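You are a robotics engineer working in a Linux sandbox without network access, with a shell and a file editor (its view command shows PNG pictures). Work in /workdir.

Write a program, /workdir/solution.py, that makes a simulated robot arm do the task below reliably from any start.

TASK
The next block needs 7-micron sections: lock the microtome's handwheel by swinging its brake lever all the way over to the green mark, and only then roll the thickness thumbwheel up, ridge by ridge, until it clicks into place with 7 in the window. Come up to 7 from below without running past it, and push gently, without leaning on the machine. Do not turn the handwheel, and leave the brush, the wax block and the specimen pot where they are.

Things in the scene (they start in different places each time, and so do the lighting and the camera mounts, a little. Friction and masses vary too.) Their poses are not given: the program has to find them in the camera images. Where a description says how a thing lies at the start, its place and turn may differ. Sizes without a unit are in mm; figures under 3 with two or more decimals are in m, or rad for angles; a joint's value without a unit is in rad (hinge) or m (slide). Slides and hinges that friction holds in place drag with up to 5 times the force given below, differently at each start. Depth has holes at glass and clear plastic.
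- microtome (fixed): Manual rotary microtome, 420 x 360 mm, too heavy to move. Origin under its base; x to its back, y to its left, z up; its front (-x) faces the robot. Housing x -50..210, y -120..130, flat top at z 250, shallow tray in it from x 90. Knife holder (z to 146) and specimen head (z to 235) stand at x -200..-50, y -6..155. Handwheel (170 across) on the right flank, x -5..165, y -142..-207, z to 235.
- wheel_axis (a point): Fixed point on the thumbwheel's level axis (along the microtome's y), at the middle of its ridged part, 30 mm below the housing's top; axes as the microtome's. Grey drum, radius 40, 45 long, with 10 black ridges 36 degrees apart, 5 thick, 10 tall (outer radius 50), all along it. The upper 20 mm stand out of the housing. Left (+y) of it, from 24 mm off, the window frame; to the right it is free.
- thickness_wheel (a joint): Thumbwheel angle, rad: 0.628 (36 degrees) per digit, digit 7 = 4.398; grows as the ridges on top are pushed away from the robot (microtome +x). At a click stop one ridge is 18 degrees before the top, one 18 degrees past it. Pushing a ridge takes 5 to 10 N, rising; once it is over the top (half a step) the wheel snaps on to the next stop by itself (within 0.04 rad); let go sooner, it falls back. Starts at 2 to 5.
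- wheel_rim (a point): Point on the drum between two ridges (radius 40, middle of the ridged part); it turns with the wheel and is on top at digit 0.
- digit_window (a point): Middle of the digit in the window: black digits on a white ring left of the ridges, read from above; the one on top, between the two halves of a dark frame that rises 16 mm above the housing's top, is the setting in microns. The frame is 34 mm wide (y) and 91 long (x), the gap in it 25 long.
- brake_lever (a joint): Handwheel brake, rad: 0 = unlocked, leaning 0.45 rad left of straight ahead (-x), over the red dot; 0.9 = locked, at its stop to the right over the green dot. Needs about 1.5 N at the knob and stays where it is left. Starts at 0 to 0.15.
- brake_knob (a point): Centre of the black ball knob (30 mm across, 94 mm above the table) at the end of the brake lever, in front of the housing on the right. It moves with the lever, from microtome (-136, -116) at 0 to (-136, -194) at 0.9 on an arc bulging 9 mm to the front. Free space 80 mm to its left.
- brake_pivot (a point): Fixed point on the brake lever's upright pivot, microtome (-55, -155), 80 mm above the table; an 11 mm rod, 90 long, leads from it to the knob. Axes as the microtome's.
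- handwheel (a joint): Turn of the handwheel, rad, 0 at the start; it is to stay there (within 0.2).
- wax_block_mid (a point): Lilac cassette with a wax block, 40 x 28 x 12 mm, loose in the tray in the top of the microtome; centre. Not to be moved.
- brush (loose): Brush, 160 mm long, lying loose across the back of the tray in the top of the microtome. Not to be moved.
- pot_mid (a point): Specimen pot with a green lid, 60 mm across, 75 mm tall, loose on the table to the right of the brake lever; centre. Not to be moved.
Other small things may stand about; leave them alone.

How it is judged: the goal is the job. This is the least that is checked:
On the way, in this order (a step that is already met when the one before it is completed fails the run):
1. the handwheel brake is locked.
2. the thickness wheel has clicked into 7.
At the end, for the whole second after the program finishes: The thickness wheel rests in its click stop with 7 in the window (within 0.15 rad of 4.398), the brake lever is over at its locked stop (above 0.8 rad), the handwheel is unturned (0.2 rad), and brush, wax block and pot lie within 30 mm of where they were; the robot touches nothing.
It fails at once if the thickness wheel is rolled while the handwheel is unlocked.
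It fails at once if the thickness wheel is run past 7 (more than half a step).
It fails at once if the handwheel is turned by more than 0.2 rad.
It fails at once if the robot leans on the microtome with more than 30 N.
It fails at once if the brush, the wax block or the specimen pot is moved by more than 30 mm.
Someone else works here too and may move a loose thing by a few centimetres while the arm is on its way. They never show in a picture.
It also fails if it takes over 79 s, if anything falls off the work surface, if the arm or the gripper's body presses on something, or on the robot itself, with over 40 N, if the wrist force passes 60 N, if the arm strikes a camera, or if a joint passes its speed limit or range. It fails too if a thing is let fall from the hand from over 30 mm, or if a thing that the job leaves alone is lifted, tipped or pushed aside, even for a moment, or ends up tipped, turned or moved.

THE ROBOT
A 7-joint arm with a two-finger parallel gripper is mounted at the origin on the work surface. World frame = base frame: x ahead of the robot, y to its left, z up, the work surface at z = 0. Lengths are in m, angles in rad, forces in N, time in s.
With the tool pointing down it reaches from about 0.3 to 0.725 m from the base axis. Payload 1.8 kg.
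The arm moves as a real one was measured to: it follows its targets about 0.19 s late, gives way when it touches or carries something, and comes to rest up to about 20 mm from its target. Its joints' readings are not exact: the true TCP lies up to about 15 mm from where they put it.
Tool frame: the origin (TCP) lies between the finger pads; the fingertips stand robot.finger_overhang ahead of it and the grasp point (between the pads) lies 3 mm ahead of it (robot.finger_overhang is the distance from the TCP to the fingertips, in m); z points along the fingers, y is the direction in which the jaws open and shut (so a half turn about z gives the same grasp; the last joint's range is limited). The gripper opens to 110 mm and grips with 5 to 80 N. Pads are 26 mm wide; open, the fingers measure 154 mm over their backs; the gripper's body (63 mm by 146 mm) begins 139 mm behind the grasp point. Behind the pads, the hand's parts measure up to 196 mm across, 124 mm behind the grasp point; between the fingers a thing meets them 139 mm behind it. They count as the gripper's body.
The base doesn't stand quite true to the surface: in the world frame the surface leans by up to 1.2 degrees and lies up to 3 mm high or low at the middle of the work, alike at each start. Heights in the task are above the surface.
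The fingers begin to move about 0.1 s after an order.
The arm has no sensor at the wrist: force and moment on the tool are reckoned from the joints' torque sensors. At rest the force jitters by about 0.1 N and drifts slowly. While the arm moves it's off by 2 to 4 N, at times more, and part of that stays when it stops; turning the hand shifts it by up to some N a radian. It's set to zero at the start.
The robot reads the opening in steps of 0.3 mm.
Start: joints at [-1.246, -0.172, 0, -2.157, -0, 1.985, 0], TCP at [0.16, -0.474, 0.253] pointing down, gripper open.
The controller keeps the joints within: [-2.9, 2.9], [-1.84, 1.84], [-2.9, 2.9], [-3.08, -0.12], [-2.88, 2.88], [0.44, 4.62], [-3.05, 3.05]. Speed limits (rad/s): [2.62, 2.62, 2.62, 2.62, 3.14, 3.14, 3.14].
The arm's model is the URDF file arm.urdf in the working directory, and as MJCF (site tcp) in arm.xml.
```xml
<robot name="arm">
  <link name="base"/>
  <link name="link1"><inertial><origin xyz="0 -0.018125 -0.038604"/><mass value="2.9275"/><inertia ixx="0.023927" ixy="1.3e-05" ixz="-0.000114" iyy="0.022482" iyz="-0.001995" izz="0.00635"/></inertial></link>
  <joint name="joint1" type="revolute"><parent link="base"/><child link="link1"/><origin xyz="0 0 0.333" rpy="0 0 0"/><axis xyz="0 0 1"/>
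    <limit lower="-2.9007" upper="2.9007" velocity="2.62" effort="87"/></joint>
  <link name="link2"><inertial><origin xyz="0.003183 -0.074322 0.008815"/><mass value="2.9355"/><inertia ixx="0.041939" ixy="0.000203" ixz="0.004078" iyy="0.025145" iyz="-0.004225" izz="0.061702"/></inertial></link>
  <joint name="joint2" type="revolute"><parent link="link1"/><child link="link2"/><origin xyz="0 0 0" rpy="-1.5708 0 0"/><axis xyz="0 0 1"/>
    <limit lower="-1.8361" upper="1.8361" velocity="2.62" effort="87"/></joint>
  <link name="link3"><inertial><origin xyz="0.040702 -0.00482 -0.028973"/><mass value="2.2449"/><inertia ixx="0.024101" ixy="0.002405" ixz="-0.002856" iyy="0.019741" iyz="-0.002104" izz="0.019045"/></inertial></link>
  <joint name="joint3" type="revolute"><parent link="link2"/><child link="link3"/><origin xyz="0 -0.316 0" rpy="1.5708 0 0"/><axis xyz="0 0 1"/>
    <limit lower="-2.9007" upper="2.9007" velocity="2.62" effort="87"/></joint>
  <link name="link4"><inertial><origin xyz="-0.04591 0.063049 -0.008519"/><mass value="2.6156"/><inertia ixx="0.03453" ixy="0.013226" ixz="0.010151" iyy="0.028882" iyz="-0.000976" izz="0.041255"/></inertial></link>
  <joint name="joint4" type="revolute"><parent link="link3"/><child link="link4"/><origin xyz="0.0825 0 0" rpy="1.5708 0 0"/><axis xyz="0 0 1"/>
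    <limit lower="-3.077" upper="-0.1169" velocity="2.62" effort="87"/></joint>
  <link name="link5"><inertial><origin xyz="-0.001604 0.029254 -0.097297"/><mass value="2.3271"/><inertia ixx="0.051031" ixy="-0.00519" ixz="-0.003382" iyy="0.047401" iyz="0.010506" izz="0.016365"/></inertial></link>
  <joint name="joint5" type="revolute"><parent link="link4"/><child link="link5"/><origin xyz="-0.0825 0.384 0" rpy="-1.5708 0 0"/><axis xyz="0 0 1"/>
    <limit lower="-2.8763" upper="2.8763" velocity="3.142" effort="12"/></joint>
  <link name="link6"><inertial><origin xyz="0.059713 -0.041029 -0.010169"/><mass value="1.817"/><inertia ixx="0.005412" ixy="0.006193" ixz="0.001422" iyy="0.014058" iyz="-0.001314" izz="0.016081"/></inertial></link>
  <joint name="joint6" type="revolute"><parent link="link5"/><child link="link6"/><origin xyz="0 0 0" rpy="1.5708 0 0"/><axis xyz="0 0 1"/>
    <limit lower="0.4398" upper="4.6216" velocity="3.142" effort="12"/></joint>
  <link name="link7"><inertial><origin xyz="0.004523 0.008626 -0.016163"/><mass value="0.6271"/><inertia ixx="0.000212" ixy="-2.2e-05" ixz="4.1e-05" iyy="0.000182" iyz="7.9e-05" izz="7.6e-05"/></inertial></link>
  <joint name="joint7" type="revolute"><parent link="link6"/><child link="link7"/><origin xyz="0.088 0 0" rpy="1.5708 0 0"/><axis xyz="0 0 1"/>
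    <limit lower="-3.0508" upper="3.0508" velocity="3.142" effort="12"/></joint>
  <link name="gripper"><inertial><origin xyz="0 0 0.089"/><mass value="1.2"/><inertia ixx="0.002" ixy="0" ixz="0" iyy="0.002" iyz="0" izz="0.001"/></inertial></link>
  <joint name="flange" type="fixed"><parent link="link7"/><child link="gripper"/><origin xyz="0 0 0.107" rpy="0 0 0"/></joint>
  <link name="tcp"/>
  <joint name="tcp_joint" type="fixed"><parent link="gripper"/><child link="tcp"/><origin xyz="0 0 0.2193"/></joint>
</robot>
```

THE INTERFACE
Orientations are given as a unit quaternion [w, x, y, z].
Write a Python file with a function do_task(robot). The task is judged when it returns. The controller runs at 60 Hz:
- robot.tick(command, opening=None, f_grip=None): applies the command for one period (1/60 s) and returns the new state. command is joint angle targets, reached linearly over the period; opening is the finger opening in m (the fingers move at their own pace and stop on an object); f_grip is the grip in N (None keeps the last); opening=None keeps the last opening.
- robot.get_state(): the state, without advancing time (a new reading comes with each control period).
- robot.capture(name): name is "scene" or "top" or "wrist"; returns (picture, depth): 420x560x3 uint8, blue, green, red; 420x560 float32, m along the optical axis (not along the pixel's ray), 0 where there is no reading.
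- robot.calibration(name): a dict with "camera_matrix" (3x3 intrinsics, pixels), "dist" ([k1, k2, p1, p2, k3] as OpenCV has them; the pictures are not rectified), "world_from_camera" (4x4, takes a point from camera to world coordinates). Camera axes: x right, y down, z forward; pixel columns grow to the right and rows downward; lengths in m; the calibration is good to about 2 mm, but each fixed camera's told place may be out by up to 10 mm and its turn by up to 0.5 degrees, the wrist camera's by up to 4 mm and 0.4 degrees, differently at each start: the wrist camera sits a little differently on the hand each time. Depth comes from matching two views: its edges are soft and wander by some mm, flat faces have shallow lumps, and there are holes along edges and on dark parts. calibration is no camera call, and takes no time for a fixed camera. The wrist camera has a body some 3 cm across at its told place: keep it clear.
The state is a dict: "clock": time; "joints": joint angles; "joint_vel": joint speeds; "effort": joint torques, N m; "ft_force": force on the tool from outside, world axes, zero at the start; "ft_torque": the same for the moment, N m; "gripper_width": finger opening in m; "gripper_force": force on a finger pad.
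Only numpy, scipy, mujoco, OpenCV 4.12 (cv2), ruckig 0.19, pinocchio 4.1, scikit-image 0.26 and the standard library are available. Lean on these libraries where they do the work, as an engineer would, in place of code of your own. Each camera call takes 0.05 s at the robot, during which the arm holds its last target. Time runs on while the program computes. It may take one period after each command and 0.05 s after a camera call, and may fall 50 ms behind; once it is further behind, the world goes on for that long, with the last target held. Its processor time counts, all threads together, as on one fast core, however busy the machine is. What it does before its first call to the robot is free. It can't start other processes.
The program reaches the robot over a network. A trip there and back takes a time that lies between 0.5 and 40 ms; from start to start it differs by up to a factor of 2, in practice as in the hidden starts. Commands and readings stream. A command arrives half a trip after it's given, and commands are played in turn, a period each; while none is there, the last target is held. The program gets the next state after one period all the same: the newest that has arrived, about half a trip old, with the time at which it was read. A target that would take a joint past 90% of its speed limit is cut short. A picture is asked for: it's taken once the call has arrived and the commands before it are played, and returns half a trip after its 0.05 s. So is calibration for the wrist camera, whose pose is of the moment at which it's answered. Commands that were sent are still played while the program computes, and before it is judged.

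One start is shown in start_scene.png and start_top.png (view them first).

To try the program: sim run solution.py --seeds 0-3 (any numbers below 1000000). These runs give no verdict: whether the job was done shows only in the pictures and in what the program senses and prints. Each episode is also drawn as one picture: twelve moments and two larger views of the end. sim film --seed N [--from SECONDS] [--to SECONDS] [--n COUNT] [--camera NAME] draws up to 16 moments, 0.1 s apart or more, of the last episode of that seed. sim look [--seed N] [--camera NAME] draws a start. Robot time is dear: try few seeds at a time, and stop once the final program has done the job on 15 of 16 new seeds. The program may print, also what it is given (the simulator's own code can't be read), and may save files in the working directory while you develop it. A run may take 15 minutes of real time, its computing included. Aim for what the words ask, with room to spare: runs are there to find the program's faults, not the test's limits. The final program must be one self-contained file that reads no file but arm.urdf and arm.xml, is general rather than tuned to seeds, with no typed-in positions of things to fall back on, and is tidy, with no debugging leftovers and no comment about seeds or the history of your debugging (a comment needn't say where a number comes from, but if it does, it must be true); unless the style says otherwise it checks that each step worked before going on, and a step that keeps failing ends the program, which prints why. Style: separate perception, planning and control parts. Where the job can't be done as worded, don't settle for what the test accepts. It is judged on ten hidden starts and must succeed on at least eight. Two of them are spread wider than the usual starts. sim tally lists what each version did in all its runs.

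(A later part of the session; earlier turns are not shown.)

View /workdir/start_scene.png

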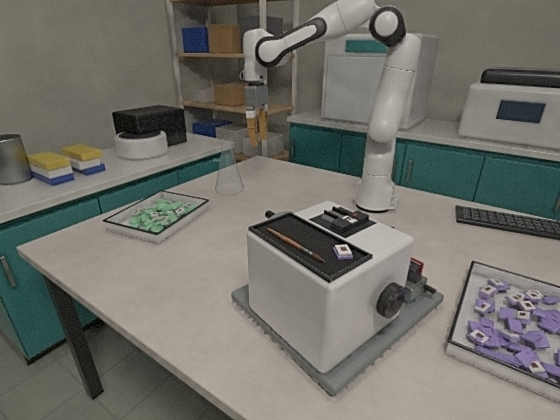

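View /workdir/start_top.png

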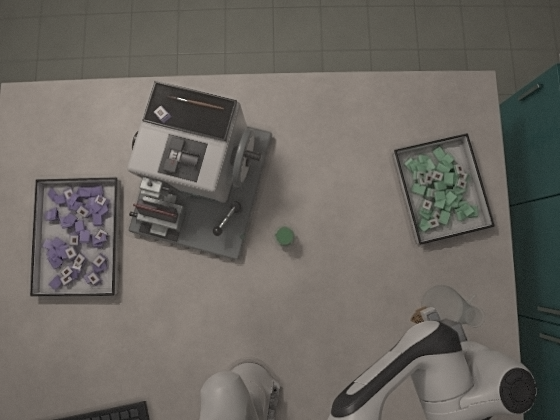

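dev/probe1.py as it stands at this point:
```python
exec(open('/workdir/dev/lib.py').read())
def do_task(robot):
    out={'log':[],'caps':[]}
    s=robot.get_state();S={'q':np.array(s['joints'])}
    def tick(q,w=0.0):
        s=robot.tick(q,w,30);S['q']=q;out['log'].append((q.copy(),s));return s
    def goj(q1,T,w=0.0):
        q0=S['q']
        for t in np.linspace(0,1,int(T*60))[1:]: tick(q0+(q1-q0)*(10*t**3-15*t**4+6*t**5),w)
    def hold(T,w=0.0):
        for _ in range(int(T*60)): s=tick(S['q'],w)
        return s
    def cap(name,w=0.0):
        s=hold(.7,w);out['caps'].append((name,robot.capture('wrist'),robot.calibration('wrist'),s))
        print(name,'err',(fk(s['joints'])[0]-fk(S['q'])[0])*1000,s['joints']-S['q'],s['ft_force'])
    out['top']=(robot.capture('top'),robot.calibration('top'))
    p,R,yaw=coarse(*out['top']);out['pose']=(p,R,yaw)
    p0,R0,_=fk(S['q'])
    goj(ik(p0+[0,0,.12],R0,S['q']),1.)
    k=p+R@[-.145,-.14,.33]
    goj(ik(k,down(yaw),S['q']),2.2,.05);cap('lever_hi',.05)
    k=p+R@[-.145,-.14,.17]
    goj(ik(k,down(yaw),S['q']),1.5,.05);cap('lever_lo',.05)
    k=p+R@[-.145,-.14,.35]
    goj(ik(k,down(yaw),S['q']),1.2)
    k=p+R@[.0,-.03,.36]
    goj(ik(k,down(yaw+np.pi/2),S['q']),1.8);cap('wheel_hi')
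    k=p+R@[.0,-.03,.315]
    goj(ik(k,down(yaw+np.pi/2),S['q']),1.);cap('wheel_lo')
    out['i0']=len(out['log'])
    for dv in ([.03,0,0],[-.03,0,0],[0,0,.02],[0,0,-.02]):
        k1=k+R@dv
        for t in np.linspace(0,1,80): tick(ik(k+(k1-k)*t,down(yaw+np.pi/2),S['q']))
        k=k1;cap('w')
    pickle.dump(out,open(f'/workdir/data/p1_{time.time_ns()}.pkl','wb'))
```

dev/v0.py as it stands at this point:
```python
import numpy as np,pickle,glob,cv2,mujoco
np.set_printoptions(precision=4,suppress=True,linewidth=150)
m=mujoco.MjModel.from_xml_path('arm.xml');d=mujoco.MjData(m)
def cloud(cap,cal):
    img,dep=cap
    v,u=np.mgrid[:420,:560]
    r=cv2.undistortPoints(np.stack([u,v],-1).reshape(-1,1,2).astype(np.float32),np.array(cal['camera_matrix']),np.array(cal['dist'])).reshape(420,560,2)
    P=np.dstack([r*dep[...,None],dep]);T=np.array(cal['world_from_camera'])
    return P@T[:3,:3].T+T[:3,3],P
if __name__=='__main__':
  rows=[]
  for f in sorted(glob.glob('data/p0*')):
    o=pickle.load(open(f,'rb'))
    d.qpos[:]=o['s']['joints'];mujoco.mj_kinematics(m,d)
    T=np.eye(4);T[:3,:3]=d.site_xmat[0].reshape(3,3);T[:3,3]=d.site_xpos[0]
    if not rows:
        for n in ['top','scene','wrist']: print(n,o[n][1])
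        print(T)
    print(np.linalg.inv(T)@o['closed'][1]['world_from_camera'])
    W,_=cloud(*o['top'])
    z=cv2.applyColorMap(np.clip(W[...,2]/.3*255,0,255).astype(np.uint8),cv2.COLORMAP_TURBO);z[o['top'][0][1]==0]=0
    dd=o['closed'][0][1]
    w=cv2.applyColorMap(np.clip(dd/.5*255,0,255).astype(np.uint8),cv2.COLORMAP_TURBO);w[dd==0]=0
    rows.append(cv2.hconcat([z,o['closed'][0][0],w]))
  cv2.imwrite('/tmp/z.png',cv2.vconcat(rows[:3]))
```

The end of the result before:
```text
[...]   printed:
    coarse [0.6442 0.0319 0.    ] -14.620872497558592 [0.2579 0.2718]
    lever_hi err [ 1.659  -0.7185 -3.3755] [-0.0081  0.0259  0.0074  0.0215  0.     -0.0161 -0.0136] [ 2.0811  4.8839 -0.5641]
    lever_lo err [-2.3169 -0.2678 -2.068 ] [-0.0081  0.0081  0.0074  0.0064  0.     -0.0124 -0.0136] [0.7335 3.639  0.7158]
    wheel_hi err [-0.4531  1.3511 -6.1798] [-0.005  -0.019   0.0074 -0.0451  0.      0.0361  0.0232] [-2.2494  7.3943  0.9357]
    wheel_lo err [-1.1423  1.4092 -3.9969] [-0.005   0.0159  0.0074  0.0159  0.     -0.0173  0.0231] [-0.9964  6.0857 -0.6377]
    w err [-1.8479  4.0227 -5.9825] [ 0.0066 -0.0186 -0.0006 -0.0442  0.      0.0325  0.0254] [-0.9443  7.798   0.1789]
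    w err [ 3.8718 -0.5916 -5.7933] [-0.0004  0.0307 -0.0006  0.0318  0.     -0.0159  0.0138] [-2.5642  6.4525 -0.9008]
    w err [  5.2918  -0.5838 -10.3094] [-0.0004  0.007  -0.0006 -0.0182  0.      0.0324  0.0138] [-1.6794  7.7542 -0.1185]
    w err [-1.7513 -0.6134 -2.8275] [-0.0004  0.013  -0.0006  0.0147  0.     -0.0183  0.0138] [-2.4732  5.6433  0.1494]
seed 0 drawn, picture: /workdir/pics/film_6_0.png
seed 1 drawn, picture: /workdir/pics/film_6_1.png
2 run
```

```bash
cd /workdir; cat > dev/v1.py <<'E'
exec(open('/workdir/dev/lib.py').read())
import glob
rows=[]
for f in sorted(glob.glob('data/p1*')):
    o=pickle.load(open(f,'rb'));p,R,yaw=o['pose']
    rows.append(cv2.hconcat([c[1][0] for c in o['caps'][:4]]))
    zs=[]
    for c in o['caps'][:4]:
        W=cloud(c[1],c[2]);lo,hi=(0,.15) if 'lever' in c[0] else (.235,.285)
        z=cv2.applyColorMap(np.clip((W[...,2]-lo)/(hi-lo)*255,0,255).astype(np.uint8),cv2.COLORMAP_TURBO);z[c[1][1]==0]=0;zs.append(z)
    rows.append(cv2.hconcat(zs))
cv2.imwrite('/tmp/z.png',cv2.vconcat(rows))
E
python3 dev/v1.py
```

View /tmp/z.png

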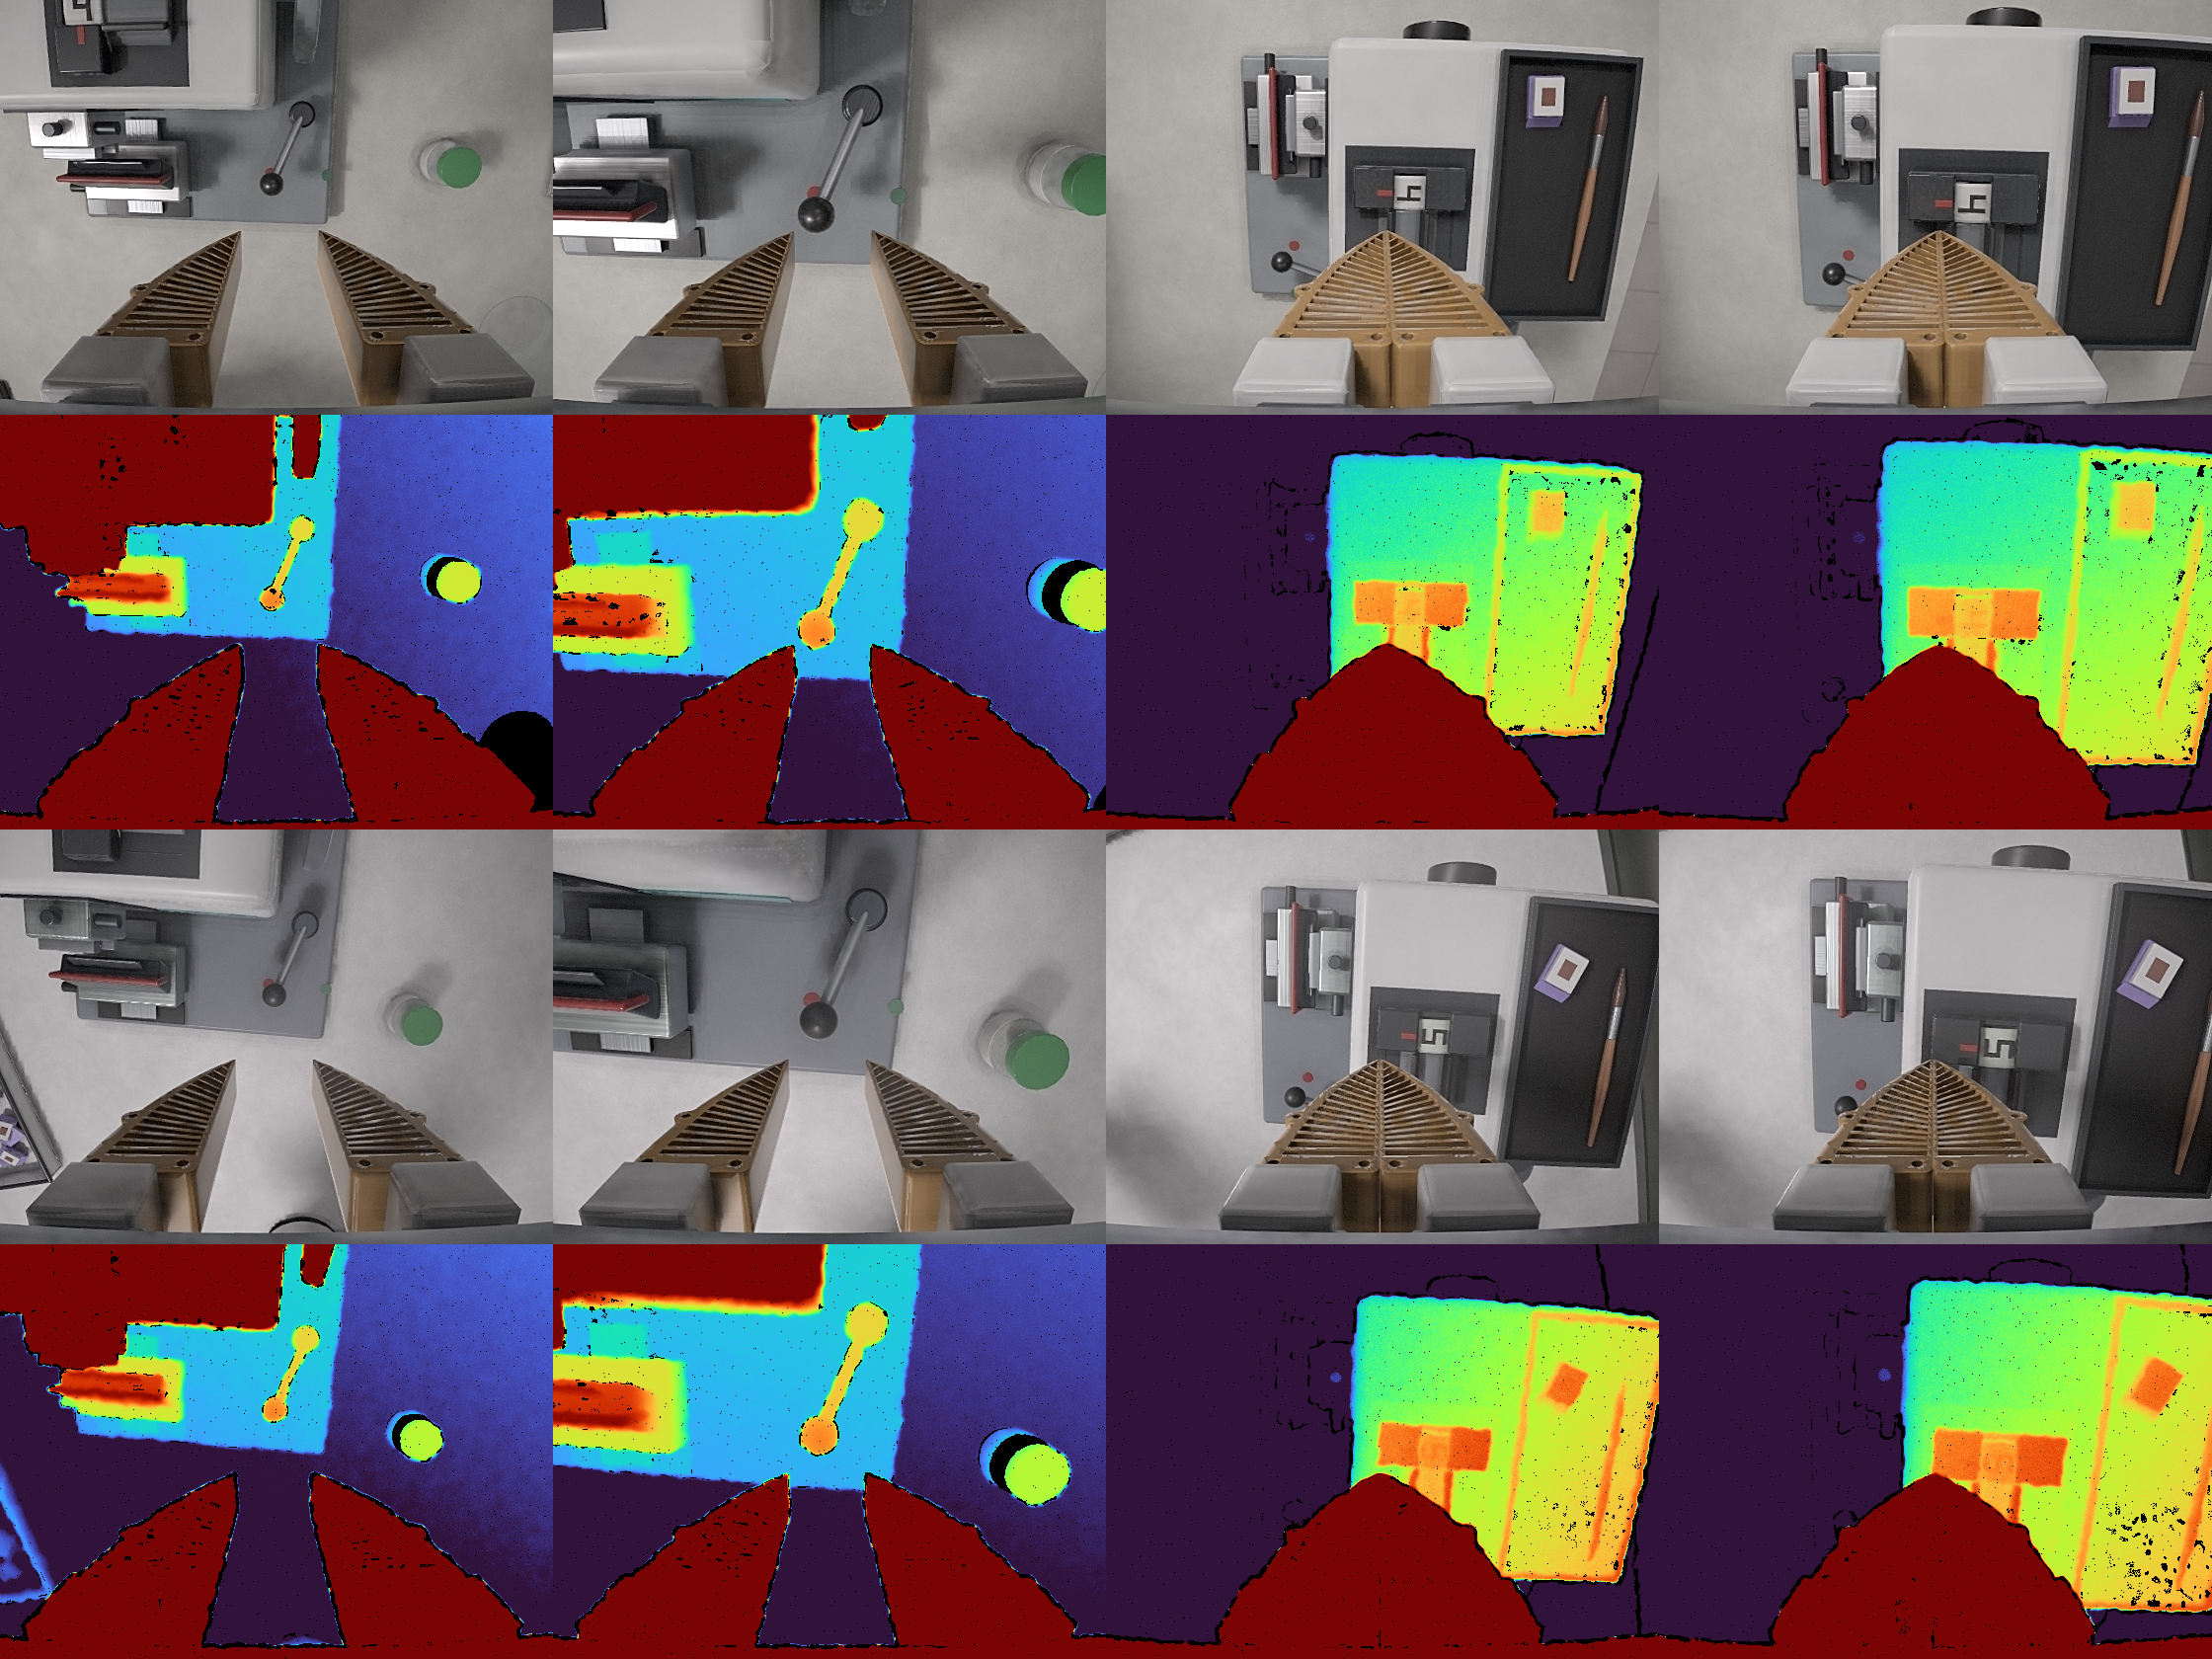

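```bash
cd /workdir; cat > dev/v2.py <<'E'
exec(open('/workdir/dev/lib.py').read())
import glob
rows=[]
for f in sorted(glob.glob('data/p1*')):
    o=pickle.load(open(f,'rb'));p,R,yaw=o['pose']
    rows.append(cv2.hconcat([cv2.resize(o['caps'][i][1][0][130:290,220:420],None,fx=5,fy=5,interpolation=cv2.INTER_CUBIC) for i in (3,4)]))
    for c in o['caps'][2:]:
        W=(cloud(c[1],c[2])-p)@R; ok=c[1][1]>0
        k=ok&(W[...,0]>-.03)&(W[...,0]<.075)&(W[...,1]>.075)&(W[...,1]<.11)|ok&(W[...,0]>.074)&(W[...,0]<.08)&(abs(W[...,1])<.1)&(abs(W[...,2]-.255)<.015)
        P=W[k];A=np.c_[P[:,:2],np.ones(len(P))];co=np.linalg.lstsq(A,P[:,2],rcond=None)[0]
        fr=W[ok&(W[...,2]-W[...,0]*co[0]-W[...,1]*co[1]-co[2]>.012)&(W[...,2]<.28)&(W[...,0]<.08)&(W[...,1]>.0)]
        tp,tR,_=fk(c[3]['joints'])
        F=(cloud(c[1],c[2])-tp)@tR
        print(c[0],co,np.std(A@co-P[:,2]),np.percentile(fr,[1,50,99],axis=0).ravel())
    # finger profile in the tool frame
    for z0 in np.arange(-.06,.03,.005):
        k=ok&(F[...,2]>z0)&(F[...,2]<z0+.002)&(abs(F[...,0])<.03)&(abs(F[...,1])<.05)
        if k.sum()>3:print(round(z0,3),k.sum(),np.percentile(F[k][:,0],[10,50,90]),np.percentile(F[k][:,1],[2,50,98]))
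cv2.imwrite('/tmp/z.png',cv2.vconcat(rows))
E
python3 dev/v2.py
cat > dev/plot.py <<'E'
import numpy as np,cv2
def plot(panels,fn='/tmp/p.png',W=1600,H=220):
    ims=[]
    for title,t,Y in panels:
        im=np.full((H,W,3),255,np.uint8);Y=np.array(Y,float).reshape(len(t),-1);t=np.array(t)
        lo,hi=np.nanmin(Y),np.nanmax(Y)+1e-9
        X=lambda v:60+(v-t[0])/(t[-1]-t[0])*(W-70);V=lambda v:H-15-(v-lo)/(hi-lo)*(H-35)
        st=10**np.floor(np.log10((hi-lo)/2));st*=5 if (hi-lo)/st>12 else 2 if (hi-lo)/st>7 else 1
        for g in np.arange(np.ceil(lo/st)*st,hi,st):
            cv2.line(im,(60,int(V(g))),(W,int(V(g))),(220,)*3);cv2.putText(im,f'{g:.4g}',(2,int(V(g))+4),0,.4,(0,0,0))
        for g in np.arange(np.ceil(t[0]),t[-1],1 if t[-1]-t[0]<40 else 2):
            cv2.line(im,(int(X(g)),0),(int(X(g)),H),(220,)*3);cv2.putText(im,f'{g:.0f}',(int(X(g)),H-2),0,.4,(0,0,0))
        C=[(0,0,255),(0,160,0),(255,0,0),(0,0,0),(200,0,200),(0,160,200),(200,160,0)]
        for j in range(Y.shape[1]): cv2.polylines(im,[np.c_[X(t),V(Y[:,j])].astype(np.int32)],False,C[j%7],1,cv2.LINE_AA)
        cv2.putText(im,title,(70,14),0,.5,(0,0,0));ims.append(im)
    cv2.imwrite(fn,cv2.vconcat(ims))
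E
python3 -c "
exec(open('dev/lib.py').read());exec(open('dev/plot.py').read())
import glob
o=pickle.load(open(sorted(glob.glob('data/p1*'))[0],'rb'));L=o['log'][o['i0']-100:];p,R,_=o['pose']
t=[s['clock'] for q,s in L];Q=np.array([q for q,s in L]);M=np.array([s['joints'] for q,s in L])
P=np.array([(fk(q)[0]-p)@R for q in Q])*1e3;PM=np.array([(fk(q)[0]-p)@R for q in M])*1e3
plot([('x',t,np.c_[P[:,0],PM[:,0]]),('z',t,np.c_[P[:,2],PM[:,2]]),('q2',t,np.c_[Q[:,1],M[:,1]]),('q4',t,np.c_[Q[:,3],M[:,3]]),('q6',t,np.c_[Q[:,5],M[:,5]]),('dq',t,M-Q),('F',t,[s['ft_force'] for q,s in L])])
"
```

View /tmp/z.png

View /tmp/p.png

```text
wheel_hi [ 0.0223 -0.0428  0.2554] 0.0008856873857638178 [-0.0202  0.0001  0.2674  0.0116  0.0061  0.2709  0.0674  0.0141  0.2734]
wheel_lo [ 0.0225 -0.0431  0.2553] 0.0008048044040744929 [-0.0201  0.0001  0.2673  0.0187  0.0069  0.2706  0.0666  0.015   0.2732]
w [ 0.0238 -0.0432  0.2555] 0.0007825629360229148 [-0.0196  0.0001  0.2673  0.0206  0.0071  0.2709  0.0677  0.0157  0.2734]
w [ 0.023  -0.0432  0.2554] 0.0007876631140929085 [-0.0211  0.0001  0.2672  0.0168  0.0068  0.2708  0.0667  0.0153  0.2732]
w [ 0.0218 -0.0431  0.2556] 0.0008236282094033848 [-0.0211  0.0002  0.2674  0.0155  0.0067  0.2709  0.0676  0.015   0.2735]
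w [ 0.0225 -0.0437  0.2554] 0.000792117472188288 [-0.0204  0.0001  0.2675  0.0138  0.0069  0.2708  0.0664  0.0151  0.2731]
-0.06 333 [0.0088 0.0094 0.01  ] [-0.0314  0.0023  0.0384]
-0.055 300 [0.0084 0.0092 0.0099] [-0.0312  0.0043  0.0338]
-0.05 252 [0.0083 0.0092 0.0099] [-0.0275  0.0029  0.0338]
-0.045 211 [0.0081 0.009  0.0098] [-0.0261 -0.0016  0.0317]
-0.04 178 [0.0082 0.009  0.0098] [-0.0242 -0.0002  0.0292]
-0.035 208 [0.008  0.0089 0.0098] [-0.0238  0.0037  0.0295]
-0.03 152 [0.008  0.0087 0.0096] [-0.0269  0.0021  0.0297]
-0.025 121 [0.008  0.0088 0.0096] [-0.0197  0.0029  0.0282]
-0.02 120 [0.0079 0.0087 0.0095] [-0.0201  0.0033  0.0258]
-0.015 91 [0.0074 0.0084 0.0095] [-0.0211  0.0026  0.0264]
-0.01 72 [0.0074 0.0085 0.0096] [-0.0179  0.0018  0.0218]
-0.005 79 [0.0073 0.0087 0.0098] [-0.0163  0.0033  0.0263]
-0.0 61 [0.007  0.0087 0.0098] [-0.0114  0.0034  0.0367]
0.005 38 [0.0063 0.0092 0.01  ] [-0.0153  0.0026  0.0213]
0.01 39 [0.0062 0.0087 0.0097] [-0.0143  0.0006  0.0221]
0.015 18 [0.0048 0.009  0.0094] [-0.0113  0.0022  0.0281]
0.02 8 [-0.0077  0.0054  0.0073] [-0.0178 -0.0045  0.0439]
0.025 17 [-0.0101  0.0048  0.007 ] [-0.0397  0.0007  0.0379]
wheel_hi [ 0.0624 -0.0445  0.2558] 0.004992878059929142 [-0.0007  0.      0.2686  0.0119  0.0017  0.2721  0.0611  0.0046  0.275 ]
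wheel_lo [ 0.0593 -0.0378  0.2559] 0.0033010930448215117 [-0.002   0.      0.2685  0.0166  0.0021  0.2726  0.0715  0.0062  0.2752]
w [ 0.0612 -0.0465  0.2564] 0.004007528454374398 [-0.0035  0.      0.2688  0.0154  0.0022  0.2726  0.0772  0.0061  0.2756]
w [ 0.0595 -0.0404  0.256 ] 0.0036891825392553943 [-0.0015  0.      0.2684  0.0166  0.0024  0.2726  0.0677  0.0056  0.275 ]
w [ 0.0644 -0.0437  0.2559] 0.004509240158636204 [-0.0023  0.0001  0.2684  0.0139  0.0023  0.2725  0.0683  0.0056  0.2748]
w [ 0.073  -0.0367  0.255 ] 0.005077492835714733 [-0.0017  0.      0.2675  0.0145  0.0025  0.2724  0.065   0.0065  0.2748]
-0.06 364 [0.0088 0.0095 0.01  ] [-0.0362 -0.0007  0.0346]
-0.055 300 [0.0088 0.0095 0.0101] [-0.0346 -0.0027  0.0302]
-0.05 249 [0.0089 0.0096 0.0103] [-0.0319 -0.0002  0.0302]
-0.045 224 [0.009  0.0096 0.0101] [-0.0321 -0.0014  0.0278]
-0.04 216 [0.0089 0.0096 0.0103] [-0.0287 -0.0038  0.0248]
-0.035 159 [0.0089 0.0095 0.0101] [-0.0299 -0.0012  0.0361]
-0.03 122 [0.0085 0.0093 0.0101] [-0.0266 -0.0009  0.026 ]
-0.025 128 [0.0086 0.0093 0.01  ] [-0.0242 -0.002   0.0232]
-0.02 115 [0.0081 0.0091 0.0098] [-0.0201 -0.0023  0.0235]
-0.015 79 [0.0079 0.0089 0.01  ] [-0.0201 -0.0007  0.023 ]
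-0.01 72 [0.007  0.0086 0.0096] [-0.0364 -0.0015  0.0309]
-0.005 82 [0.0073 0.0084 0.0095] [-0.0174 -0.0004  0.0353]
-0.0 65 [0.0067 0.0086 0.0096] [-0.0192 -0.0012  0.0372]
0.005 56 [0.0071 0.009  0.0097] [-0.0147 -0.0021  0.0431]
0.01 32 [0.0042 0.0082 0.0098] [-0.0227  0.0006  0.0323]
0.015 22 [-0.0043  0.0085  0.0096] [-0.0208 -0.0003  0.0475]
0.02 14 [-0.0096  0.0068  0.0088] [-0.0099  0.001   0.043 ]
0.025 15 [-0.0137  0.0033  0.0075] [-0.0193 -0.0006  0.0436]
```

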